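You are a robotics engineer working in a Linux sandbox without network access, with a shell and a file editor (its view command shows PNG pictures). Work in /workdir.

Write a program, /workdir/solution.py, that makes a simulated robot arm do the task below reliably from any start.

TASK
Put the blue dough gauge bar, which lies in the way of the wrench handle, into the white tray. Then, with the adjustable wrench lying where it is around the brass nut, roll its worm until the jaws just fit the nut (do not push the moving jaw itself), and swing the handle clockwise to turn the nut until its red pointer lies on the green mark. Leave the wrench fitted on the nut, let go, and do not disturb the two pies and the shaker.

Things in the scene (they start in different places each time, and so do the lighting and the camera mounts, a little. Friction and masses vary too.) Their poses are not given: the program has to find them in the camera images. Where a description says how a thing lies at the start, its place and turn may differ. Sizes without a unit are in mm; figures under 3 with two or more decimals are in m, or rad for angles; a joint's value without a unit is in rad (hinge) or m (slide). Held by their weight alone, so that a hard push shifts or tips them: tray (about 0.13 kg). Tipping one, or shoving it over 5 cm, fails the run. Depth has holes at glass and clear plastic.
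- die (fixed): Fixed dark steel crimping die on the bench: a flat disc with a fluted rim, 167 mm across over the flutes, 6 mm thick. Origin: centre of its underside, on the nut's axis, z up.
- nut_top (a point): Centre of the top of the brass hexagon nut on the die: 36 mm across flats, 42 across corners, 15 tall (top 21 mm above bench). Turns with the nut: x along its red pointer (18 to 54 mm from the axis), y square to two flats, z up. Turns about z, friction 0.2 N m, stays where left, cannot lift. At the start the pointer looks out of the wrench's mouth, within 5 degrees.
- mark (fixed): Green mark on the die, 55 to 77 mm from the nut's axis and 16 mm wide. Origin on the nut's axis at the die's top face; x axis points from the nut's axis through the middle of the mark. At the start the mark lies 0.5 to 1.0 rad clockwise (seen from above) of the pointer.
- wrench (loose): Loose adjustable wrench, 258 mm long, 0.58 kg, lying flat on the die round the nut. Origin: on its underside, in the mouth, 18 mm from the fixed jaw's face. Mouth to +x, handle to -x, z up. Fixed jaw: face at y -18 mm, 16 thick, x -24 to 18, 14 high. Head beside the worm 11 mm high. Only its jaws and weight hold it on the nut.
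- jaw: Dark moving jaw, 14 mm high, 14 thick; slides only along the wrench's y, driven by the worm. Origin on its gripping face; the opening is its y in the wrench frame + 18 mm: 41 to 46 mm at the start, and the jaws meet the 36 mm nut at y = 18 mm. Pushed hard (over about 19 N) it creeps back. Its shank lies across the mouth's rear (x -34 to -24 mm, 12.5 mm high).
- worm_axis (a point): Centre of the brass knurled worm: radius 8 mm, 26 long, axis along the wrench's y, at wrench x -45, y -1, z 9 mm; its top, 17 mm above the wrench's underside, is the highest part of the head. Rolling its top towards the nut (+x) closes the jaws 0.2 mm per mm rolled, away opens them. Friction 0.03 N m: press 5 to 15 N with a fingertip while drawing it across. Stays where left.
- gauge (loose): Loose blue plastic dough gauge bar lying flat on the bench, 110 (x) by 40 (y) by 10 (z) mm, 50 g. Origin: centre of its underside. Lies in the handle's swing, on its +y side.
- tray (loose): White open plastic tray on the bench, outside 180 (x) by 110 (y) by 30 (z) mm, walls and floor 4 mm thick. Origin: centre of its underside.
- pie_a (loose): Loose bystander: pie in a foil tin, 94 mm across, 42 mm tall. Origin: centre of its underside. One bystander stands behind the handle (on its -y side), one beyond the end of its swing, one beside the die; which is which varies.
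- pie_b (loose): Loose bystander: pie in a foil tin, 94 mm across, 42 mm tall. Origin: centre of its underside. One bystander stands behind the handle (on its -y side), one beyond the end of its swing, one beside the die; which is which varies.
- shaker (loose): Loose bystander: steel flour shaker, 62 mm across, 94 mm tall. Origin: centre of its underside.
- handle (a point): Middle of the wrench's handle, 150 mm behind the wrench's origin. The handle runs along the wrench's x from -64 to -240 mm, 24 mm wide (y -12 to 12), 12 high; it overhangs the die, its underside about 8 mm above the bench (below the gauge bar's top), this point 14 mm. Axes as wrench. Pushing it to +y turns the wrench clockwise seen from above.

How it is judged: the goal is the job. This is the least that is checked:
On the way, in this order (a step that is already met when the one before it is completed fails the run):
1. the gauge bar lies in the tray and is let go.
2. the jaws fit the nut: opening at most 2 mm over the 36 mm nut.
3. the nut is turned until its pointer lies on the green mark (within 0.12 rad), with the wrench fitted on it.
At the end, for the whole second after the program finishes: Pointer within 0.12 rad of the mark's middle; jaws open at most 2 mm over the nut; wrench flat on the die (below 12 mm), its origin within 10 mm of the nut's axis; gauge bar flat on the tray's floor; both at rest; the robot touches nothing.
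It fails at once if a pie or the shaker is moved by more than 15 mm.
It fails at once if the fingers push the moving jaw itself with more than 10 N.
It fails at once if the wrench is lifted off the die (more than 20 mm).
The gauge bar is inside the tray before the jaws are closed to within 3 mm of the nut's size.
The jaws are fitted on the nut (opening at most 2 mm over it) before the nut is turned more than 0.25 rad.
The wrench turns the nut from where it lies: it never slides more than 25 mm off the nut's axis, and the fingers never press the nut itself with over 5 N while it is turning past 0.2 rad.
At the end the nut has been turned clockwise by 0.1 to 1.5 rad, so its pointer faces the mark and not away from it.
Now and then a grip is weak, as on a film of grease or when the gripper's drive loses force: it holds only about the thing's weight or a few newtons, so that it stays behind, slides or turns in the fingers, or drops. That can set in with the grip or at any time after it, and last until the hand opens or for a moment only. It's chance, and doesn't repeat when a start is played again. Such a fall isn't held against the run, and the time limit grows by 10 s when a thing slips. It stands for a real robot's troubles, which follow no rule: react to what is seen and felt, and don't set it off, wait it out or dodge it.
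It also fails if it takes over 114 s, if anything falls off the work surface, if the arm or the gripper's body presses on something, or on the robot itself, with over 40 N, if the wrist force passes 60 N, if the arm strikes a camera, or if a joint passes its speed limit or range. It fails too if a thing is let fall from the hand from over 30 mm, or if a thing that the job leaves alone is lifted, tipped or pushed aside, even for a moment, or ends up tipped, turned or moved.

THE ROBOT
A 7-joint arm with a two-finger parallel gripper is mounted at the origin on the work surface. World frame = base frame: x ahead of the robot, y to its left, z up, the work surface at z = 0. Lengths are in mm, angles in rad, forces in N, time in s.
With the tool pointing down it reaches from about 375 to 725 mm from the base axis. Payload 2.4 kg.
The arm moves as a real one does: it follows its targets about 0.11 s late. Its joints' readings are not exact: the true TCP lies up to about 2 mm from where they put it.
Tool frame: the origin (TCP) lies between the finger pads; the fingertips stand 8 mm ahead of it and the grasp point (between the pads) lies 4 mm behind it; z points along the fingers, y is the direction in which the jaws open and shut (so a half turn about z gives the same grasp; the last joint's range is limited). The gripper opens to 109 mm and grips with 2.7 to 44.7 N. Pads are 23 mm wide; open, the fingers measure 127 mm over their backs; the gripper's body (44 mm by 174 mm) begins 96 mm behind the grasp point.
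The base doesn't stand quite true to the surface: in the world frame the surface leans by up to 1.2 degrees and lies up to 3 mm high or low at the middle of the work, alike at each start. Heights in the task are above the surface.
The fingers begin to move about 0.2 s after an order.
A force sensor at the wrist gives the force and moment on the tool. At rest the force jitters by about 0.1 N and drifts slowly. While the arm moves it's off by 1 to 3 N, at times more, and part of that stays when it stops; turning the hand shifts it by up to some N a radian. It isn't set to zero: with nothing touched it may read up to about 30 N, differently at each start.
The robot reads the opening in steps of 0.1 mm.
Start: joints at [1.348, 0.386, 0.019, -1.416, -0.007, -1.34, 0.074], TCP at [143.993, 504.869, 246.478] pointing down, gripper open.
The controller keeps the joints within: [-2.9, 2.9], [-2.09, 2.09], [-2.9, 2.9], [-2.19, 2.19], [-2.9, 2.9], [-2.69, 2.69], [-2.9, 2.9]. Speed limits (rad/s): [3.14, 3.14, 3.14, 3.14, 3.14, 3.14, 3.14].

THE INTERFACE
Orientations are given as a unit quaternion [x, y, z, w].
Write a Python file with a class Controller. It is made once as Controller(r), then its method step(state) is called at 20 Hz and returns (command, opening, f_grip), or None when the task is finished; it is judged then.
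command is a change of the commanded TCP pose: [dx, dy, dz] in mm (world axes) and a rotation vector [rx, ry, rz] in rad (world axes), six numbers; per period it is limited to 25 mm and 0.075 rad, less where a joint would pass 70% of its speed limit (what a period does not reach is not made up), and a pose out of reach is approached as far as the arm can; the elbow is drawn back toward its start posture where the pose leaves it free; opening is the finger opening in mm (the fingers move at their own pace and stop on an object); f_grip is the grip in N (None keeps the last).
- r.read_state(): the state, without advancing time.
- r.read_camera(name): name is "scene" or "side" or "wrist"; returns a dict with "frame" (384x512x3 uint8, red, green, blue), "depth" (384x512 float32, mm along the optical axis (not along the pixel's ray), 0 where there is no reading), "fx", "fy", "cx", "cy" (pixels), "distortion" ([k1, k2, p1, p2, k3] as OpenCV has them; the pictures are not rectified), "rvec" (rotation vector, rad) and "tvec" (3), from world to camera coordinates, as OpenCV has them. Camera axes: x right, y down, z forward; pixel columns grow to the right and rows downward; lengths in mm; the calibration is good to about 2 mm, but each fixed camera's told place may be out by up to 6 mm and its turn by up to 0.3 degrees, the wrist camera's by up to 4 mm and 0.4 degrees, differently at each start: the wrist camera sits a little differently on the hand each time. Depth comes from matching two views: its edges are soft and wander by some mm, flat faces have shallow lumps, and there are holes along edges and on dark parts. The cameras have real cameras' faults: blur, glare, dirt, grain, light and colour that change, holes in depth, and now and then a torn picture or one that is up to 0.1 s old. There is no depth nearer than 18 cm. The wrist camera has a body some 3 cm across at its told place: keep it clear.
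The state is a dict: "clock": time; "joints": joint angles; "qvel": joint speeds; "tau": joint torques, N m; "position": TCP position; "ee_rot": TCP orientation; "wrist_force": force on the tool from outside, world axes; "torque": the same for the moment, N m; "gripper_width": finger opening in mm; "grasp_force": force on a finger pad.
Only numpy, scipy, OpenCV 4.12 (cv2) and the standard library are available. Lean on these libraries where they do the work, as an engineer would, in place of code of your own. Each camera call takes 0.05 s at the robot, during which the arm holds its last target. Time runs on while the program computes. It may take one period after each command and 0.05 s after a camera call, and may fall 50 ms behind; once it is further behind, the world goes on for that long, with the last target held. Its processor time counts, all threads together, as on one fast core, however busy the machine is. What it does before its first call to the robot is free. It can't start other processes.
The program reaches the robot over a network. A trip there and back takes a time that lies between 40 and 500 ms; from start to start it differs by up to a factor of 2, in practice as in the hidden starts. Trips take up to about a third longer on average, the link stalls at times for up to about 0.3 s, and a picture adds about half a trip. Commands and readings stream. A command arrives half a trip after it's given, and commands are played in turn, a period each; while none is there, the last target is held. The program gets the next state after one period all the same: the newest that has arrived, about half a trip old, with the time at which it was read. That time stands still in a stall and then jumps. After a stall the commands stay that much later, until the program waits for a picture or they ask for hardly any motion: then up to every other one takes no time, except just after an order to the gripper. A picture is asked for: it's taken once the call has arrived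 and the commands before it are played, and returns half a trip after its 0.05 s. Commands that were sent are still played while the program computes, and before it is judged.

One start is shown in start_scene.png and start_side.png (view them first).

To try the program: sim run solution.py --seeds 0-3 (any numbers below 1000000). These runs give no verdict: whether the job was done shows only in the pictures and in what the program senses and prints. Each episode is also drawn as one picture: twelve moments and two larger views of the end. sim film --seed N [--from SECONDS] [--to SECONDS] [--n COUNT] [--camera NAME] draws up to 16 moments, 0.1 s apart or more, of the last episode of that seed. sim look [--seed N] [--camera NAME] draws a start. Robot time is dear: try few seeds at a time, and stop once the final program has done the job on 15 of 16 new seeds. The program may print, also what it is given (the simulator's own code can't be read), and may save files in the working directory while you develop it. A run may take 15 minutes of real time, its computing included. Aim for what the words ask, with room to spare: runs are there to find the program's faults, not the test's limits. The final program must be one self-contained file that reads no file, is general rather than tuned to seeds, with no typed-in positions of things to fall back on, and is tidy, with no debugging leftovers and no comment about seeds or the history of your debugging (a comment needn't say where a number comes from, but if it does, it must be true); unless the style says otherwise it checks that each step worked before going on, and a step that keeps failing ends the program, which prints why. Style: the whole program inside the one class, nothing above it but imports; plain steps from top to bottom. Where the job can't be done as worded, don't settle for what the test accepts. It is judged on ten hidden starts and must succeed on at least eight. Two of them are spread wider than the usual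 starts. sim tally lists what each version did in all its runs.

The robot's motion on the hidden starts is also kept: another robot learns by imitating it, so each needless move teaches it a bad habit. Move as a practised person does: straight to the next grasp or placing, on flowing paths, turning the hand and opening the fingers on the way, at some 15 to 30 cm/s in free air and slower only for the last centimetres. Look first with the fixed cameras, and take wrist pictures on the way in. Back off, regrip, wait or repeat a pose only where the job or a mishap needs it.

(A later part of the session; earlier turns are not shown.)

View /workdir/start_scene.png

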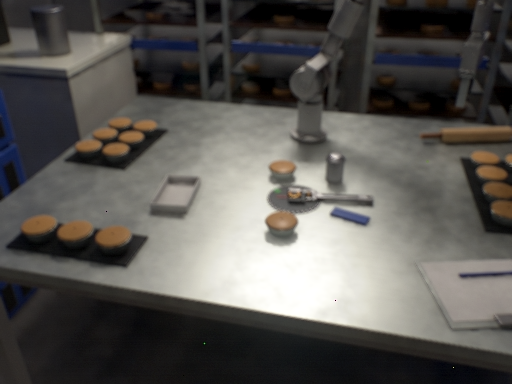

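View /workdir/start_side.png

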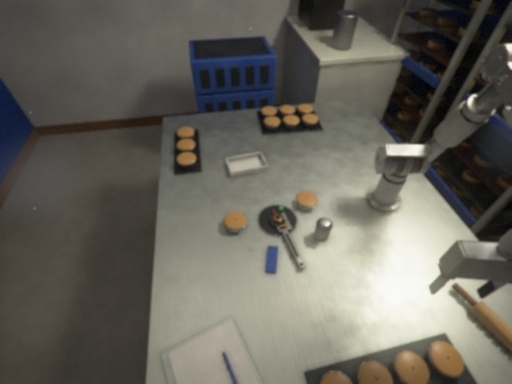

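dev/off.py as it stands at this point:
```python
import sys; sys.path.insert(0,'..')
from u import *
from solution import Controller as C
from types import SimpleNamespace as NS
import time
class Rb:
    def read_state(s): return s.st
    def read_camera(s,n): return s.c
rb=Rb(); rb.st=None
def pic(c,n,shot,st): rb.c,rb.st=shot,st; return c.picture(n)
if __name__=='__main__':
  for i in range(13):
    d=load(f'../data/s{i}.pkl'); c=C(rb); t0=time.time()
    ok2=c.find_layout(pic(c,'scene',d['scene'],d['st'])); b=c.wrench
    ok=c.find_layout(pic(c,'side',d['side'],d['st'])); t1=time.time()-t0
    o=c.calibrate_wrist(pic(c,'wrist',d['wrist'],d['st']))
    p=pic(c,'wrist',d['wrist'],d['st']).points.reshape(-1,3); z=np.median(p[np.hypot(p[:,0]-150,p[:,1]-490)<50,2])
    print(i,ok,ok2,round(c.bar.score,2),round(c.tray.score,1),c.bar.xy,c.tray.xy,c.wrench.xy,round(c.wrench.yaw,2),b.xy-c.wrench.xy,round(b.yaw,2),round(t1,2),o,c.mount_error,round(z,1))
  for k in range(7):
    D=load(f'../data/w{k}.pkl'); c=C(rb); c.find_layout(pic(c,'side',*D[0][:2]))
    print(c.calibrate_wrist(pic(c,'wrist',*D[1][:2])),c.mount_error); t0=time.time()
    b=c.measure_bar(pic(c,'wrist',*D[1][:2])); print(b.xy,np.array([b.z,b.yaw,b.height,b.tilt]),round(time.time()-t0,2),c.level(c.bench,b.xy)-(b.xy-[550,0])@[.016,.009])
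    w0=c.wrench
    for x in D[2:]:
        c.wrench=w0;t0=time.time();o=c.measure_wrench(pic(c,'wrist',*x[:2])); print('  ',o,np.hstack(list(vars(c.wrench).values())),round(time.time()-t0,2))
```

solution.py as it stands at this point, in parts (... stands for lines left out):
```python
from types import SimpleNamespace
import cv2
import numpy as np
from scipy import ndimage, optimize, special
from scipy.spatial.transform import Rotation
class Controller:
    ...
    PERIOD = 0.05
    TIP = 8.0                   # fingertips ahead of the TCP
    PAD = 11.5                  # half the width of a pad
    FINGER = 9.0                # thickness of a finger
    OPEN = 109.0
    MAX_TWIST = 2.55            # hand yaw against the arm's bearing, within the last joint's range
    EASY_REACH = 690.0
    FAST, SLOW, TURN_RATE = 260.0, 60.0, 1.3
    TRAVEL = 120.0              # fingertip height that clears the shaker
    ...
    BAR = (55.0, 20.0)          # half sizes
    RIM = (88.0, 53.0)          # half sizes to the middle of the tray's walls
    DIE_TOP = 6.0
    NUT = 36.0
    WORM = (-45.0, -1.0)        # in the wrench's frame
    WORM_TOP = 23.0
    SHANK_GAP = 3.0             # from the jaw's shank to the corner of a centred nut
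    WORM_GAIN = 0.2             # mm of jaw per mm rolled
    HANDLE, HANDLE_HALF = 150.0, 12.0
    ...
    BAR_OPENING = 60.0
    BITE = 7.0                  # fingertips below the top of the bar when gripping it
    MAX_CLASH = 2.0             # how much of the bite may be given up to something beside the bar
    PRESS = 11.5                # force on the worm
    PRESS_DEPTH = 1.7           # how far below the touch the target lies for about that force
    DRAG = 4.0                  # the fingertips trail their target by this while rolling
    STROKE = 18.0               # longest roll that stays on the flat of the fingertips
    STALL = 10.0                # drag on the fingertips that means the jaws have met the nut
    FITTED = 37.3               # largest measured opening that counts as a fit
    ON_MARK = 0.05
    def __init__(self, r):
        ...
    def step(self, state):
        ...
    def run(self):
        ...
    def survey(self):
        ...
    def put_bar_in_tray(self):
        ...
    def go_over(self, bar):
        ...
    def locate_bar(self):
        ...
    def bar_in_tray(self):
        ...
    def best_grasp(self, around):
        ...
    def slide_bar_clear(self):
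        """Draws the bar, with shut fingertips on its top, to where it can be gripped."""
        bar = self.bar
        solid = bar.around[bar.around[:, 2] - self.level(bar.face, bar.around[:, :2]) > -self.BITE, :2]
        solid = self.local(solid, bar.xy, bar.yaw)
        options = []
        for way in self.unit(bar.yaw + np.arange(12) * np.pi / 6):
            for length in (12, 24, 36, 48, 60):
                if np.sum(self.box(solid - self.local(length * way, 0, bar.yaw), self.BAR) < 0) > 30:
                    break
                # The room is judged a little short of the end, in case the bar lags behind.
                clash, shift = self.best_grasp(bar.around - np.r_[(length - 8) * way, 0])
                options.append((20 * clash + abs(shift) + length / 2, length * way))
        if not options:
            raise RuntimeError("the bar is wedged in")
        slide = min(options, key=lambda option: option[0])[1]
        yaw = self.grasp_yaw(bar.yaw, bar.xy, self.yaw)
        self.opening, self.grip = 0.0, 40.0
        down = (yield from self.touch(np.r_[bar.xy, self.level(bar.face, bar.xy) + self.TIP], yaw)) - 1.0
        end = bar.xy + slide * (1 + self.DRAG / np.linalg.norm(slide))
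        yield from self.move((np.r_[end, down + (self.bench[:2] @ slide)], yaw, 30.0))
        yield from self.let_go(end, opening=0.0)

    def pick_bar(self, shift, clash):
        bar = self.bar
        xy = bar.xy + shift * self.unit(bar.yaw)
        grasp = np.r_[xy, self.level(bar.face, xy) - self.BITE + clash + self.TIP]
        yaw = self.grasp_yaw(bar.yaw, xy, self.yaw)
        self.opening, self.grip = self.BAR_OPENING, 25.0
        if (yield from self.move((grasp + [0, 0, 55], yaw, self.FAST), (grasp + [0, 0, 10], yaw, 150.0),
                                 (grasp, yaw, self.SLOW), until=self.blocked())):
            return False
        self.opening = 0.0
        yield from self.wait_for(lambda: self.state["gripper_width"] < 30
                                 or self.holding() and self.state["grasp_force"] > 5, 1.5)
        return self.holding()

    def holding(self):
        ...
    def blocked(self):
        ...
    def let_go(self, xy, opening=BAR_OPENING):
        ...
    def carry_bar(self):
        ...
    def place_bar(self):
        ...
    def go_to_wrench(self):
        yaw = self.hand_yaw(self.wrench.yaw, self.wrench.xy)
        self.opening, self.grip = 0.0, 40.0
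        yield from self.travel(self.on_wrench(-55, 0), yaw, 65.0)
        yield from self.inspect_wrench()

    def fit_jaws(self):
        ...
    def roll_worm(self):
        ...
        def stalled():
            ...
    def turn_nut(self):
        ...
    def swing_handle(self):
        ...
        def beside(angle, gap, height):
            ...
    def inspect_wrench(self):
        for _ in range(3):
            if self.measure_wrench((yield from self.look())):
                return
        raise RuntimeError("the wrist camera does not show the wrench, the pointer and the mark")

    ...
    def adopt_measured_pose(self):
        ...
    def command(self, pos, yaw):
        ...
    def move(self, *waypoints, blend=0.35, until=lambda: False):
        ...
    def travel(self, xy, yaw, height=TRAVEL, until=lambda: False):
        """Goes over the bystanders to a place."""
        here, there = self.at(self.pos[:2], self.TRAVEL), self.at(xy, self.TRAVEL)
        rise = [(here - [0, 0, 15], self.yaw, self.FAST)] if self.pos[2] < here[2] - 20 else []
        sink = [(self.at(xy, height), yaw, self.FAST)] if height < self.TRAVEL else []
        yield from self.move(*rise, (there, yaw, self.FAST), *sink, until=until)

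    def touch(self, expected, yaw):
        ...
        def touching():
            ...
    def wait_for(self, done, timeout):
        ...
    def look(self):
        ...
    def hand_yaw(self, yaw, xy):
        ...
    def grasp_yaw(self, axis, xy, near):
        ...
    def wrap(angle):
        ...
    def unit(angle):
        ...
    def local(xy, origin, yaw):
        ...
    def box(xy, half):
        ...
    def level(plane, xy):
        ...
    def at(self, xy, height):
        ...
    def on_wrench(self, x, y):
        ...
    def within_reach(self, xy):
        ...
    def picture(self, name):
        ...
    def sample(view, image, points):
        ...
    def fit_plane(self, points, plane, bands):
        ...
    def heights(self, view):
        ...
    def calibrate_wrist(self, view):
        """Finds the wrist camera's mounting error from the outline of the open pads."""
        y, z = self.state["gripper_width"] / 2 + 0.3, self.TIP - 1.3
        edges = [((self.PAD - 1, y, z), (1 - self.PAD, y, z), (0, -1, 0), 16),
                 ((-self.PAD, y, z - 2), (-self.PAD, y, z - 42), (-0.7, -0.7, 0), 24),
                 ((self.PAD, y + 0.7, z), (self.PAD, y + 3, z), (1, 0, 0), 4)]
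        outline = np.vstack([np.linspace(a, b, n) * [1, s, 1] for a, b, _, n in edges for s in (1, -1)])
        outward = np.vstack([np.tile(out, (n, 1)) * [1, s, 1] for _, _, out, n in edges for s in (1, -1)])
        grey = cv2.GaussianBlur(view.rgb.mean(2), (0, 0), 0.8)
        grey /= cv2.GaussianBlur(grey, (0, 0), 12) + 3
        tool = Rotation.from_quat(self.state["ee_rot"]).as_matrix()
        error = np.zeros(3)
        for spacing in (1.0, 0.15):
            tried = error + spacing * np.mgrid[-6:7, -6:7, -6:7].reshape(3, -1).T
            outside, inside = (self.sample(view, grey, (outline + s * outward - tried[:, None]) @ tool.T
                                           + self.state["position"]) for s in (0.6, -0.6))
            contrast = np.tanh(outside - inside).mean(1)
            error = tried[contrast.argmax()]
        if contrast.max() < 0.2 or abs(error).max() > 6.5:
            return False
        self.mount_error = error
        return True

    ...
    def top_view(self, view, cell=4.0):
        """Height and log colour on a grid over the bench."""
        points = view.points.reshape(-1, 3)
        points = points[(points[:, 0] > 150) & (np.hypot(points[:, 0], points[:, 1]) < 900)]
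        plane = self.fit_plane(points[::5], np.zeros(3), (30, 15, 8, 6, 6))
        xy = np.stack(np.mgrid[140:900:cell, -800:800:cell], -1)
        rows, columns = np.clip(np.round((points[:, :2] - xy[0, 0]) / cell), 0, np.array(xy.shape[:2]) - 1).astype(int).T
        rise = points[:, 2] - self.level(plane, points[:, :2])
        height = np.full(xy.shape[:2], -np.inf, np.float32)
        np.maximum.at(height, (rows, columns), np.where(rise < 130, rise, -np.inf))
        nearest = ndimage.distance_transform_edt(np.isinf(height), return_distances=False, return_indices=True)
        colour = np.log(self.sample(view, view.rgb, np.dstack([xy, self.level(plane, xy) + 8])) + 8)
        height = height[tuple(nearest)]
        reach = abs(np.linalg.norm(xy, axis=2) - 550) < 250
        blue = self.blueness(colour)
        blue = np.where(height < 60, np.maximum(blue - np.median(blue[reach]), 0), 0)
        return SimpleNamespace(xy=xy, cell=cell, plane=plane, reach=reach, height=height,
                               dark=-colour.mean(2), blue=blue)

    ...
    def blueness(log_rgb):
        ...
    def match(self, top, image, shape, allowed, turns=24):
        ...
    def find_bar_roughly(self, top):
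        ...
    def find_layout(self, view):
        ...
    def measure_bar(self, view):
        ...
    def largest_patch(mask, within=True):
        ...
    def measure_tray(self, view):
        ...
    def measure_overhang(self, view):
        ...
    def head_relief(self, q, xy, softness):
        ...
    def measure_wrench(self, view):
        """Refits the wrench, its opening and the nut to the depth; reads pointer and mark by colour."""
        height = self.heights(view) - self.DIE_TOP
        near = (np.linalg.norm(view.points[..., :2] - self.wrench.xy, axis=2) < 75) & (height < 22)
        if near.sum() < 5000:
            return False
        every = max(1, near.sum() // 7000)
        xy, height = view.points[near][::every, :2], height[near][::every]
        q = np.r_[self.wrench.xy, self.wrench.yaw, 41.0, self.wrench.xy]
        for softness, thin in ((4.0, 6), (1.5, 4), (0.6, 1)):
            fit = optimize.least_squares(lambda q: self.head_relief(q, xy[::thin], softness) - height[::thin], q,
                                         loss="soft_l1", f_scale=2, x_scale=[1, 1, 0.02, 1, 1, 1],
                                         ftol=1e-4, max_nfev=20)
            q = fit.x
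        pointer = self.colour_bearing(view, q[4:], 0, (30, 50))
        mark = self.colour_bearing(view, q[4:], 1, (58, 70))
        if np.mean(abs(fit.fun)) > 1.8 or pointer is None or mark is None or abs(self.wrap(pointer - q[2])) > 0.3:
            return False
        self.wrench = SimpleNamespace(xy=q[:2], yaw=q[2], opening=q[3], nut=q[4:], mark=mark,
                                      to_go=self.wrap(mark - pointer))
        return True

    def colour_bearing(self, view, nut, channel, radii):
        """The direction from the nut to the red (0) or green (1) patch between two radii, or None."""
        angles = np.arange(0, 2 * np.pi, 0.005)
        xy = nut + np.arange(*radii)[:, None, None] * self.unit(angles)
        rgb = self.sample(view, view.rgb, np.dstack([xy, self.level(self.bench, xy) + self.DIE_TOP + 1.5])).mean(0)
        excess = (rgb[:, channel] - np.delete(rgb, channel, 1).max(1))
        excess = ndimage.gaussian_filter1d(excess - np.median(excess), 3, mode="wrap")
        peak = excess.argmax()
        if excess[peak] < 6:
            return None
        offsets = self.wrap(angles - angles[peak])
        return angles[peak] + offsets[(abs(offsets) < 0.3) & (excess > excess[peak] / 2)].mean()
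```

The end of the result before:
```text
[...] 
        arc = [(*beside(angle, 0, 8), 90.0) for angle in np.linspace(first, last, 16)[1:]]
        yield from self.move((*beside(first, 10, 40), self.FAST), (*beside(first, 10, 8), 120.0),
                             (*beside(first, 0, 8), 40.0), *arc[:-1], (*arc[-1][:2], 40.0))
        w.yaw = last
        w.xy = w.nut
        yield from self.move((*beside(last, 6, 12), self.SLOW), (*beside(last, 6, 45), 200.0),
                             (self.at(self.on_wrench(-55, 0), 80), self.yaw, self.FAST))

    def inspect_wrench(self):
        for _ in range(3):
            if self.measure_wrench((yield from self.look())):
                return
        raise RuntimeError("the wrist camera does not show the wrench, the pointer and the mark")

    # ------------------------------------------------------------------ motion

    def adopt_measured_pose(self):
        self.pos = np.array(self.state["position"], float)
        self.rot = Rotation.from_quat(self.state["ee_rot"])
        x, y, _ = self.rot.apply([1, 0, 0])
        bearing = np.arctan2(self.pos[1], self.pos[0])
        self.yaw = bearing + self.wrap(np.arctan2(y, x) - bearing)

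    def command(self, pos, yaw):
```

```bash
cd /workdir; python3 - <<'E'
s=open('solution.py').read()
def rep(a,b):
    global s
    assert s.count(a)==1,a
    s=s.replace(a,b)
rep('''self.holding() and self.state["grasp_force"] > 5''','''self.holding() and self.state["grasp_force"] > 1''')
rep("rise = [(here - [0, 0, 15], self.yaw, self.FAST)] if self.pos[2] < here[2] - 20 else []","rise = [(here, self.yaw, self.FAST)] if self.pos[2] < here[2] - 20 else []")
rep("- 550) < 250","- 540) < 235")
rep('''        self.opening, self.grip = 0.0, 40.0
        down = (yield''','''        self.opening, self.grip = 0.0, 40.0
        yield from self.wait_for(lambda: self.state["gripper_width"] < 60, 1.5)
        down = (yield''')
rep("down + (self.bench[:2] @ slide)","down + self.bench[:2] @ slide")
rep('''            if self.measure_wrench((yield from self.look())):
                return
''','''            if self.measure_wrench((yield from self.look())):
                return
            yield from self.move((self.pos + [0, 0, 25], self.yaw, 150.0))
''')
open('solution.py','w').write(s)
open('dev/sol_dbg.py','w').write(s.replace("        if contrast.max() < 0.2","        self.con=contrast.max()\n        if contrast.max() < 0.2").replace("        pointer = self.colour","        self.res=np.mean(abs(fit.fun))\n        pointer = self.colour").replace("        if excess[peak] < 6","        self.exc=min(getattr(self,'exc',999),excess[peak])\n        if excess[peak] < 6"))
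E
cd dev; cat > t5.py <<'E'
from off import *
from sol_dbg import Controller as C
import glob
rng=np.random.default_rng(0); E=[]
for f in sorted(glob.glob('../data/r*.pkl')):
    L=load(f); c=C(rb); S=L['shots']; c.find_layout(pic(c,*S[0])); c.calibrate_wrist(pic(c,*S[1])); E.append(c.mount_error)
    X=[x for x in S[2:] if x[0]=='wrist' and x[2]['gripper_width']<2 and x[2]['position'][2]<100]
    if not X: continue
    v=pic(c,*X[0]); w0=c.wrench; c.measure_wrench(v); w=c.wrench; res=c.res; o=[]
    for d in(15,25):
        n=0;bad=0
        for k in range(6):
            c.wrench=NS(xy=w.xy+d*c.unit(rng.uniform(0,7)),yaw=w.yaw+rng.choice([-.15,.15]))
            if c.measure_wrench(v):
                g=np.linalg.norm(c.wrench.xy-w.xy)<1 and abs(c.wrench.opening-w.opening)<.5; n+=g; bad+=not g
        o+=[int(n),int(bad)]
    print(f[-12:],'con %.2f res %.2f exc %.0f'%(c.con,res,c.exc),w0.xy-w.xy,round(w0.yaw-w.yaw,2),o)
print(np.mean(E,0),np.std(E,0))
E
python3 t5.py
```

```text
25743052.pkl con 0.57 res 0.86 exc 99 [5.62 0.6 ] 0.02 [6, 0, 6, 0]
26598952.pkl con 0.53 res 0.88 exc 37 [-0.03  3.16] 0.01 [6, 0, 5, 0]
29188985.pkl con 0.69 res 0.90 exc 55 [2.76 9.04] 0.04 [6, 0, 6, 0]
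29269017.pkl con 0.55 res 0.89 exc 53 [2.37 1.65] 0.02 [5, 0, 6, 0]
41914272.pkl con 0.68 res 0.96 exc 44 [ 6.01 11.84] 0.04 [4, 1, 4, 0]
45631902.pkl con 0.53 res 0.91 exc 77 [ 2.05 11.78] 0.01 [6, 0, 6, 0]
46910987.pkl con 0.71 res 0.86 exc 36 [-0.3   3.52] 0.01 [5, 1, 6, 0]
48406856.pkl con 0.41 res 0.89 exc 101 [-2.29 -3.95] 0.0 [5, 0, 3, 0]
50712741.pkl con 0.68 res 0.90 exc 104 [9.49 4.43] 0.04 [6, 0, 6, 0]
55377982.pkl con 0.41 res 1.06 exc 48 [12.7   9.92] 0.03 [6, 0, 6, 0]
60706080.pkl con 0.44 res 0.90 exc 37 [4.17 8.16] 0.02 [6, 0, 6, 0]
66888093.pkl con 0.37 res 0.87 exc 107 [0.72 6.92] 0.02 [6, 0, 5, 0]
78058975.pkl con 0.54 res 0.88 exc 74 [1.68 5.39] 0.01 [6, 0, 6, 0]
79701147.pkl con 0.53 res 0.87 exc 99 [1.85 7.16] 0.02 [6, 0, 5, 0]
92813787.pkl con 0.66 res 0.91 exc 30 [5.51 5.98] 0.04 [6, 0, 5, 0]
[ 1.34 -0.27  0.73] [1.57 1.44 1.65]
```

```bash
cd /workdir; python3 - <<'E'
s=open('solution.py').read()
def rep(a,b):
    global s
    assert s.count(a)==1,a
    s=s.replace(a,b)
rep('''        q = np.r_[self.wrench.xy, self.wrench.yaw, 41.0, self.wrench.xy]
        for softness, thin in ((4.0, 6), (1.5, 4), (0.6, 1)):''','''        guesses = [np.r_[self.wrench.xy + shift, self.wrench.yaw + turn, 40.0, self.wrench.xy + shift]
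                   for shift in np.mgrid[-24:25:6, -24:25:6].reshape(2, -1).T for turn in (-0.15, 0, 0.15)]
        q = min(guesses, key=lambda q: abs(self.head_relief(q, xy[::13], 1.5) - height[::13]).sum())
        for softness, thin in ((1.5, 4), (0.6, 1)):''')
rep('''        if np.mean(abs(fit.fun)) > 1.8 or pointer is None or mark is None or abs(self.wrap(pointer - q[2])) > 0.3:
            return False
''','''        if np.mean(abs(fit.fun)) > 1.5 or not 33 < q[3] < 52 or pointer is None or mark is None:
            return False
''')
open('solution.py','w').write(s)
open('dev/sol_dbg.py','w').write(s.replace("        if contrast.max() < 0.2","        self.con=contrast.max()\n        if contrast.max() < 0.2").replace("        pointer = self.colour","        self.res=np.mean(abs(fit.fun))\n        pointer = self.colour").replace("        if excess[peak] < 6","        self.exc=min(getattr(self,'exc',999),excess[peak])\n        if excess[peak] < 6"))
E
cd dev; time python3 t5.py; cd ..; sed -n '/def adopt_measured_pose/,$p' solution.py; awk 'length>120' solution.py
```

```text
25743052.pkl con 0.57 res 0.86 exc 99 [5.62 0.6 ] 0.02 [6, 0, 6, 0]
26598952.pkl con 0.53 res 0.88 exc 37 [-0.03  3.16] 0.01 [6, 0, 6, 0]
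29188985.pkl con 0.69 res 0.90 exc 55 [2.76 9.04] 0.04 [6, 0, 6, 0]
29269017.pkl con 0.55 res 0.89 exc 53 [2.37 1.65] 0.02 [6, 0, 4, 0]
41914272.pkl con 0.68 res 0.96 exc 44 [ 6.01 11.84] 0.04 [6, 0, 4, 0]
45631902.pkl con 0.53 res 0.91 exc 77 [ 2.05 11.78] 0.01 [6, 0, 6, 0]
46910987.pkl con 0.71 res 0.86 exc 36 [-0.3   3.52] 0.01 [6, 0, 5, 0]
48406856.pkl con 0.41 res 0.89 exc 101 [-2.28 -3.95] 0.0 [6, 0, 3, 0]
50712741.pkl con 0.68 res 0.90 exc 104 [9.49 4.43] 0.04 [6, 0, 5, 0]
55377982.pkl con 0.41 res 1.06 exc 48 [12.7   9.92] 0.03 [6, 0, 6, 0]
60706080.pkl con 0.44 res 0.90 exc 37 [4.17 8.15] 0.02 [6, 0, 2, 0]
66888093.pkl con 0.37 res 0.87 exc 107 [0.72 6.92] 0.02 [6, 0, 5, 0]
78058975.pkl con 0.54 res 0.88 exc 74 [1.68 5.39] 0.01 [6, 0, 5, 0]
79701147.pkl con 0.53 res 0.87 exc 99 [1.85 7.16] 0.02 [6, 0, 5, 0]
92813787.pkl con 0.66 res 0.91 exc 30 [5.51 5.98] 0.04 [6, 0, 4, 0]
[ 1.34 -0.27  0.73] [1.57 1.44 1.65]
    def adopt_measured_pose(self):
        self.pos = np.array(self.state["position"], float)
        self.rot = Rotation.from_quat(self.state["ee_rot"])
        x, y, _ = self.rot.apply([1, 0, 0])
        bearing = np.arctan2(self.pos[1], self.pos[0])
        self.yaw = bearing + self.wrap(np.arctan2(y, x) - bearing)

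    def command(self, pos, yaw):
        rot = Rotation.from_euler("xz", [np.pi, yaw])
        change = np.r_[pos - self.pos, (rot * self.rot.inv()).as_rotvec()]
        self.pos, self.rot, self.yaw = np.array(pos), rot, yaw
        return change, self.opening, self.grip

    def move(self, *waypoints, blend=0.35, until=lambda: False):
        """One flowing move through (position, yaw, speed) waypoints; True if `until` cut it short."""
        poses = np.array([np.r_[self.pos, self.yaw]] + [np.r_[p, yaw] for p, yaw, _ in waypoints])
        legs = np.diff(poses, axis=0)
        speeds = [speed for _, _, speed in waypoints]
        spans = np.maximum(np.linalg.norm(legs[:, :3], axis=1) / speeds, abs(legs[:, 3]) / self.TURN_RATE)
        knots = np.r_[0, np.cumsum(spans + 1e-6)]
        window = np.hanning(round(blend / self.PERIOD) + 2)[1:-1]
        times = np.arange(-blend + 2 * self.PERIOD, knots[-1] + blend, self.PERIOD)
        path = [np.convolve(np.interp(times, knots, axis), window / window.sum(), "valid") for axis in poses.T]
        for pose in np.transpose(path):
            pace = pose - np.r_[self.pos, self.yaw]
            yield self.command(pose[:3], pose[3])
            if until():
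                while np.linalg.norm(pace[:3]) > 2:
                    pace *= 0.6
                    yield self.command(self.pos + pace[:3], self.yaw + pace[3])
                return True
        return False

    def travel(self, xy, yaw, height=TRAVEL, until=lambda: False):
        """Goes over the bystanders to a place."""
        here, there = self.at(self.pos[:2], self.TRAVEL), self.at(xy, self.TRAVEL)
        rise = [(here, self.yaw, self.FAST)] if self.pos[2] < here[2] - 20 else []
        sink = [(self.at(xy, height), yaw, self.FAST)] if height < self.TRAVEL else []
        yield from self.move(*rise, (there, yaw, self.FAST), *sink, until=until)

    def touch(self, expected, yaw):
        """Lowers the shut fingertips onto a surface expected at this TCP position; returns the true z."""
        free = self.state["wrist_force"][2]

        def touching():
            return self.state["grasp_force"] > 1.5 or self.state["wrist_force"][2] - free > 6

        creep = 1.6 / self.lag
        if not (yield from self.move((expected + [0, 0, 12], yaw, 150.0), (expected + [0, 0, 2.5], yaw, 40.0),
                                     (expected - [0, 0, 9], yaw, creep), until=touching)):
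            raise RuntimeError("the fingertips touch nothing where the camera shows a surface")
        self.pos[:2] = self.state["position"][:2]
        return self.state["position"][2]

    def wait_for(self, done, timeout):
        for _ in range(round(timeout / self.PERIOD)):
            yield self.command(self.pos, self.yaw)
            if done():
                return

    def look(self):
        """A wrist picture with the arm at rest."""
        for _ in range(4):
            yield self.command(self.pos, self.yaw)
        view = self.picture("wrist")
        if abs(self.state["qvel"]).max() < 0.02 and np.linalg.norm(self.state["position"] - self.pos) > 3:
            self.adopt_measured_pose()
        return view

    def hand_yaw(self, yaw, xy):
        """The yaw nearest to the given one that the last joint allows at this place."""
        bearing = np.arctan2(xy[1], xy[0])
        return bearing + np.clip(self.wrap(yaw - bearing), -self.MAX_TWIST, self.MAX_TWIST)

    def grasp_yaw(self, axis, xy, near):
        """Of the two yaws along an axis, the allowed one nearest to `near`."""
        bearing = np.arctan2(xy[1], xy[0])
        twists = self.wrap(np.array([axis, axis + np.pi]) - bearing)
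        return min(bearing + twists[abs(twists) < self.MAX_TWIST], key=lambda yaw: abs(yaw - near))

    # ------------------------------------------------------------------ geometry

    @staticmethod
    def wrap(angle):
        return (angle + np.pi) % (2 * np.pi) - np.pi

    @staticmethod
    def unit(angle):
        return np.stack([np.cos(angle), np.sin(angle)], -1)

    @staticmethod
    def local(xy, origin, yaw):
        """Points in the frame that has this origin and yaw."""
        c, s = np.cos(yaw), np.sin(yaw)
        return (xy - origin) @ np.array([[c, -s], [s, c]])

    @staticmethod
    def box(xy, half):
        """How far points lie outside a centred rectangle (negative inside)."""
        return np.maximum(abs(xy[..., 0]) - half[0], abs(xy[..., 1]) - half[1])

    @staticmethod
    def level(plane, xy):
        return xy @ plane[:2] + plane[2]

    def at(self, xy, height):
        """The TCP position that puts the fingertips at this height over the bench."""
        return np.r_[xy, self.level(self.bench, xy) + height + self.TIP]

    def on_wrench(self, x, y):
        return self.wrench.xy + self.local(np.array([x, y]), 0, -self.wrench.yaw)

    def within_reach(self, xy):
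        return xy * min(1.0, self.EASY_REACH / np.linalg.norm(xy))

    # ------------------------------------------------------------------ cameras

    def picture(self, name):
        """A picture with its camera pose and a world point for each pixel (NaN without depth)."""
        shot = self.r.read_camera(name)
        self.state = self.r.read_state()
        axes = Rotation.from_rotvec(np.ravel(shot["rvec"])).as_matrix().T
        eye = -axes @ np.ravel(shot["tvec"])
        if name == "wrist":
            eye = eye + Rotation.from_quat(self.state["ee_rot"]).apply(self.mount_error)
        focal, centre = np.array([shot["fx"], shot["fy"]]), np.array([shot["cx"], shot["cy"]])
        depth = np.where(shot["depth"] > 0, shot["depth"], np.nan)
        pixels = np.dstack(np.meshgrid(np.arange(depth.shape[1]), np.arange(depth.shape[0])))
        points = np.dstack([(pixels - centre) / focal * depth[..., None], depth]) @ axes.T + eye
        return SimpleNamespace(rgb=shot["frame"].astype(np.float32), points=points,
                               axes=axes, eye=eye, focal=focal, centre=centre)

    @staticmethod
    def sample(view, image, points):
        """The image's values where the world points (rows x columns x 3) appear."""
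        seen = (points - view.eye) @ view.axes
        pixels = seen[..., :2] / seen[..., 2:] * view.focal + view.centre
        return cv2.remap(image, pixels.astype(np.float32), None, cv2.INTER_LINEAR, borderMode=cv2.BORDER_REPLICATE)

    def fit_plane(self, points, plane, bands):
        """Refits a plane z = ax + by + c to the points within each of the narrowing bands."""
        for band in bands:
            near = points[abs(points[:, 2] - self.level(plane, points[:, :2])) < band]
            plane = np.linalg.lstsq(np.c_[near[:, :2], np.ones(len(near))], near[:, 2], rcond=None)[0]
        return plane

    def heights(self, view):
        """Refits the bench to a wrist picture and gives each pixel's height above it."""
        points = view.points[::4, ::4].reshape(-1, 3)
        rise = points[:, 2] - self.level(self.bench, points[:, :2])
        if np.sum(abs(rise) < 20) > 500:
            guess = self.bench + [0, 0, np.percentile(rise[abs(rise) < 20], 25)]
            self.bench = self.fit_plane(points, guess, (3, 2.5, 2, 2, 2))
        return view.points[..., 2] - self.level(self.bench, view.points[..., :2])

    def calibrate_wrist(self, view):
        """Finds the wrist camera's mounting error from the outline of the open pads."""
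        y, z = self.state["gripper_width"] / 2 + 0.3, self.TIP - 1.3
        edges = [((self.PAD - 1, y, z), (1 - self.PAD, y, z), (0, -1, 0), 16),
                 ((-self.PAD, y, z - 2), (-self.PAD, y, z - 42), (-0.7, -0.7, 0), 24),
                 ((self.PAD, y + 0.7, z), (self.PAD, y + 3, z), (1, 0, 0), 4)]
        outline = np.vstack([np.linspace(a, b, n) * [1, s, 1] for a, b, _, n in edges for s in (1, -1)])
        outward = np.vstack([np.tile(out, (n, 1)) * [1, s, 1] for _, _, out, n in edges for s in (1, -1)])
        grey = cv2.GaussianBlur(view.rgb.mean(2), (0, 0), 0.8)
        grey /= cv2.GaussianBlur(grey, (0, 0), 12) + 3
        tool = Rotation.from_quat(self.state["ee_rot"]).as_matrix()
        error = np.zeros(3)
        for spacing in (1.0, 0.15):
            tried = error + spacing * np.mgrid[-6:7, -6:7, -6:7].reshape(3, -1).T
            outside, inside = (self.sample(view, grey, (outline + s * outward - tried[:, None]) @ tool.T
                                           + self.state["position"]) for s in (0.6, -0.6))
            contrast = np.tanh(outside - inside).mean(1)
            error = tried[contrast.argmax()]
        if contrast.max() < 0.2 or abs(error).max() > 6.5:
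            return False
        self.mount_error = error
        return True

    # ------------------------------------------------------------------ rough finding (fixed cameras)

    def top_view(self, view, cell=4.0):
        """Height and log colour on a grid over the bench."""
        points = view.points.reshape(-1, 3)
        points = points[(points[:, 0] > 150) & (np.hypot(points[:, 0], points[:, 1]) < 900)]
        plane = self.fit_plane(points[::5], np.zeros(3), (30, 15, 8, 6, 6))
        xy = np.stack(np.mgrid[140:900:cell, -800:800:cell], -1)
        rows, columns = np.clip(np.round((points[:, :2] - xy[0, 0]) / cell), 0, np.array(xy.shape[:2]) - 1).astype(int).T
        rise = points[:, 2] - self.level(plane, points[:, :2])
        height = np.full(xy.shape[:2], -np.inf, np.float32)
        np.maximum.at(height, (rows, columns), np.where(rise < 130, rise, -np.inf))
        nearest = ndimage.distance_transform_edt(np.isinf(height), return_distances=False, return_indices=True)
        colour = np.log(self.sample(view, view.rgb, np.dstack([xy, self.level(plane, xy) + 8])) + 8)
        height = height[tuple(nearest)]
        reach = abs(np.linalg.norm(xy, axis=2) - 540) < 235
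        blue = self.blueness(colour)
        blue = np.where(height < 60, np.maximum(blue - np.median(blue[reach]), 0), 0)
        return SimpleNamespace(xy=xy, cell=cell, plane=plane, reach=reach, height=height,
                               dark=-colour.mean(2), blue=blue)

    @staticmethod
    def blueness(log_rgb):
        return log_rgb[..., 2] - log_rgb[..., :2].mean(-1)

    def match(self, top, image, shape, allowed, turns=24):
        """The pose at which the image is highest on a shape's first mask against its second."""
        patch = top.cell * np.stack(np.mgrid[-32:33, -32:33], -1)
        best = SimpleNamespace(score=-np.inf)
        for yaw in np.arange(turns) * np.pi / turns:
            on, off = shape(self.local(patch, 0, yaw))
            score = np.where(allowed, cv2.filter2D(image, -1, on / on.sum() - off / off.sum()), -np.inf)
            if score.max() > best.score:
                best = SimpleNamespace(score=score.max(), xy=top.xy.reshape(-1, 2)[score.argmax()], yaw=yaw)
        return best

    def find_bar_roughly(self, top):
        bar = self.match(top, top.blue, lambda p: (self.box(p, self.BAR) < 0, abs(self.box(p, self.BAR) - 12) < 8),
                         top.reach)
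        return bar if bar.score > 0.12 else None

    def find_layout(self, view):
        top = self.top_view(view)
        bar = self.find_bar_roughly(top)
        if bar is None:
            return False
        tray = self.match(top, np.clip(top.height, 0, 25),
                          lambda p: (abs(self.box(p, self.RIM)) < 6, abs(abs(self.box(p, self.RIM)) - 24) < 7), top.reach)
        die = self.match(top, top.dark,
                         lambda p: [abs(np.linalg.norm(p, axis=2) - radius) < 10 for radius in (68, 98)],
                         abs(np.linalg.norm(top.xy - bar.xy, axis=2) - 175) < 85, turns=1)
        # The handle is the low ridge that runs out from the die, anticlockwise of the bar.
        ridge = np.where((top.height < 35) & (top.blue < bar.score / 2), np.clip(top.height, 0, 20), 0)
        yaws = np.arctan2(*(die.xy - bar.xy)[::-1]) + np.arange(0.2, 1.4, 0.02)
        rays = die.xy - np.arange(90, 235, 4)[:, None, None] * self.unit(yaws)
        along = ndimage.map_coordinates(ndimage.gaussian_filter(ridge, 1.5),
                                        np.moveaxis((rays - top.xy[0, 0]) / top.cell, -1, 0), order=1).mean(0)
        self.bench, self.bar, self.tray = top.plane, bar, tray
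        self.wrench = SimpleNamespace(xy=die.xy, yaw=yaws[along.argmax()])
        return tray.score > 6 and die.score > 0.15 and along.max() > 9

    # ------------------------------------------------------------------ measuring (wrist camera)

    def measure_bar(self, view):
        """The pose of the bar's top face and the points of what lies around it, or None."""
        height = self.heights(view)
        blue = self.blueness(np.log(cv2.blur(view.rgb, (5, 5)) + 8))
        blue = np.where((height > 3) & (height < 90), blue - np.median(blue), 0)
        seed = self.largest_patch(blue > max(0.1, 0.4 * np.percentile(blue, 99)))
        points = view.points[seed & np.isfinite(height)]
        if len(points) < 800:
            return None
        face = self.fit_plane(points[::3], np.array([0, 0, np.median(points[:, 2])]), (60, 8, 4, 2.5, 2))
        on_face = abs(view.points[..., 2] - self.level(face, view.points[..., :2])) < 3
        # Glare can bleach part of the bar, so its whole flat top is tried as well as the blue.
        for patch in (seed, self.largest_patch(on_face, seed)):
            outline = view.points[patch & on_face][:, :2].astype(np.float32)
            if len(outline) < 800:
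                continue
            xy, size, degrees = cv2.minAreaRect(outline)
            if 95 < max(size) < 120 and 28 < min(size) < 48:
                xy, yaw = np.array(xy), np.radians(degrees + 90 * (size[1] > size[0]))
                outside = self.box(self.local(view.points[..., :2], xy, yaw), self.BAR)
                above = view.points[..., 2] - self.level(face, view.points[..., :2])
                around = (outside < 85) & (height < 100) & ((outside > 4) | (above > 4))
                return SimpleNamespace(xy=xy, yaw=yaw, face=face, around=view.points[around],
                                       height=self.level(face - self.bench, xy),
                                       tilt=np.linalg.norm((face - self.bench)[:2]))
        return None

    @staticmethod
    def largest_patch(mask, within=True):
        """The solid patch of the mask that has the most pixels in `within`."""
        mask = cv2.morphologyEx(mask.astype(np.uint8), cv2.MORPH_CLOSE, np.ones((5, 5), np.uint8))
        count, labels = cv2.connectedComponents(cv2.morphologyEx(mask, cv2.MORPH_OPEN, np.ones((9, 9), np.uint8)))
        return labels == 1 + np.bincount(labels[(labels > 0) & within], minlength=count + 1)[1:].argmax()

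    def measure_tray(self, view):
        """Refits the tray's pose to the top of its rim."""
        rim = view.points[abs(self.heights(view) - 29) < 5][:, :2]
        rim = rim[abs(self.box(self.local(rim, self.tray.xy, self.tray.yaw), self.RIM)) < 30][::3]
        if len(rim) < 200:
            return False
        pose = np.r_[self.tray.xy, self.tray.yaw]
        for slack in (10, 2):
            fit = optimize.least_squares(lambda q: self.box(self.local(rim, q[:2], q[2]), self.RIM), pose,
                                         loss="cauchy", f_scale=slack, x_scale=[1, 1, 0.01], max_nfev=25)
            pose = fit.x
        if np.mean(abs(fit.fun) < 3) < 0.5:
            return False
        self.tray = SimpleNamespace(xy=pose[:2], yaw=pose[2])
        return True

    def measure_overhang(self, view):
        """How far the middle of the held bar lies ahead of the fingers, from where its blue ends."""
        ahead = np.arange(14.0, 105.0)
        strip = np.dstack(np.broadcast_arrays(ahead, np.arange(-12.0, 13.0, 2)[:, None], self.TIP - self.BITE))
        tool = Rotation.from_quat(self.state["ee_rot"]).as_matrix()
        rgb = self.sample(view, view.rgb, strip @ tool.T + self.state["position"]).mean(0)
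        blue = self.blueness(np.log(rgb + 8))
        return ahead[3 + np.argmax(blue[:-6] - blue[6:])] - self.BAR[0]

    def head_relief(self, q, xy, softness):
        """Height over the die of a wrench (x, y, yaw, opening) round a nut (x, y)."""
        x, y = self.local(xy, q[:2], q[2]).T
        jaw = q[3] - 18
        blocks = [(-24, 18, -34, -18, 14), (-24, 18, jaw, jaw + 14, 14), (-34, -24, -18, jaw + 14, 12.5),
                  (-64, -24, -34, -17, 11), (-64, -35, -20, 22, 11), (-53, -37, -14, 12, 15.5),
                  (-240, -64, -12, 12, 14)]
        parts = [(np.minimum(np.minimum(x - x0, x1 - x), np.minimum(y - y0, y1 - y)), top)
                 for x0, x1, y0, y1, top in blocks]
        flats = self.unit(q[2] + np.radians([30, 90, 150]))
        parts.append((self.NUT / 2 - abs(flats @ (xy - q[4:]).T).max(0), 15))
        relief = np.max([top * special.expit(inside / softness) for inside, top in parts], axis=0)
        stud = 10 - np.linalg.norm(xy - q[4:], axis=1)
        return relief + 4 * special.expit(stud / softness)

    def measure_wrench(self, view):
        """Refits the wrench, its opening and the nut to the depth; reads pointer and mark by colour."""
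        height = self.heights(view) - self.DIE_TOP
        near = (np.linalg.norm(view.points[..., :2] - self.wrench.xy, axis=2) < 75) & (height < 22)
        if near.sum() < 5000:
            return False
        every = max(1, near.sum() // 7000)
        xy, height = view.points[near][::every, :2], height[near][::every]
        guesses = [np.r_[self.wrench.xy + shift, self.wrench.yaw + turn, 40.0, self.wrench.xy + shift]
                   for shift in np.mgrid[-24:25:6, -24:25:6].reshape(2, -1).T for turn in (-0.15, 0, 0.15)]
        q = min(guesses, key=lambda q: abs(self.head_relief(q, xy[::13], 1.5) - height[::13]).sum())
        for softness, thin in ((1.5, 4), (0.6, 1)):
            fit = optimize.least_squares(lambda q: self.head_relief(q, xy[::thin], softness) - height[::thin], q,
                                         loss="soft_l1", f_scale=2, x_scale=[1, 1, 0.02, 1, 1, 1],
                                         ftol=1e-4, max_nfev=20)
            q = fit.x
        pointer = self.colour_bearing(view, q[4:], 0, (30, 50))
        mark = self.colour_bearing(view, q[4:], 1, (58, 70))
        if np.mean(abs(fit.fun)) > 1.5 or not 33 < q[3] < 52 or pointer is None or mark is None:
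            return False
        self.wrench = SimpleNamespace(xy=q[:2], yaw=q[2], opening=q[3], nut=q[4:], mark=mark,
                                      to_go=self.wrap(mark - pointer))
        return True

    def colour_bearing(self, view, nut, channel, radii):
        """The direction from the nut to the red (0) or green (1) patch between two radii, or None."""
        angles = np.arange(0, 2 * np.pi, 0.005)
        xy = nut + np.arange(*radii)[:, None, None] * self.unit(angles)
        rgb = self.sample(view, view.rgb, np.dstack([xy, self.level(self.bench, xy) + self.DIE_TOP + 1.5])).mean(0)
        excess = (rgb[:, channel] - np.delete(rgb, channel, 1).max(1))
        excess = ndimage.gaussian_filter1d(excess - np.median(excess), 3, mode="wrap")
        peak = excess.argmax()
        if excess[peak] < 6:
            return None
        offsets = self.wrap(angles - angles[peak])
        return angles[peak] + offsets[(abs(offsets) < 0.3) & (excess > excess[peak] / 2)].mean()
        rows, columns = np.clip(np.round((points[:, :2] - xy[0, 0]) / cell), 0, np.array(xy.shape[:2]) - 1).astype(int).T
                          lambda p: (abs(self.box(p, self.RIM)) < 6, abs(abs(self.box(p, self.RIM)) - 24) < 7), top.reach)

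real	0m28.412s
user	0m52.250s
sys	0m0.316s
```

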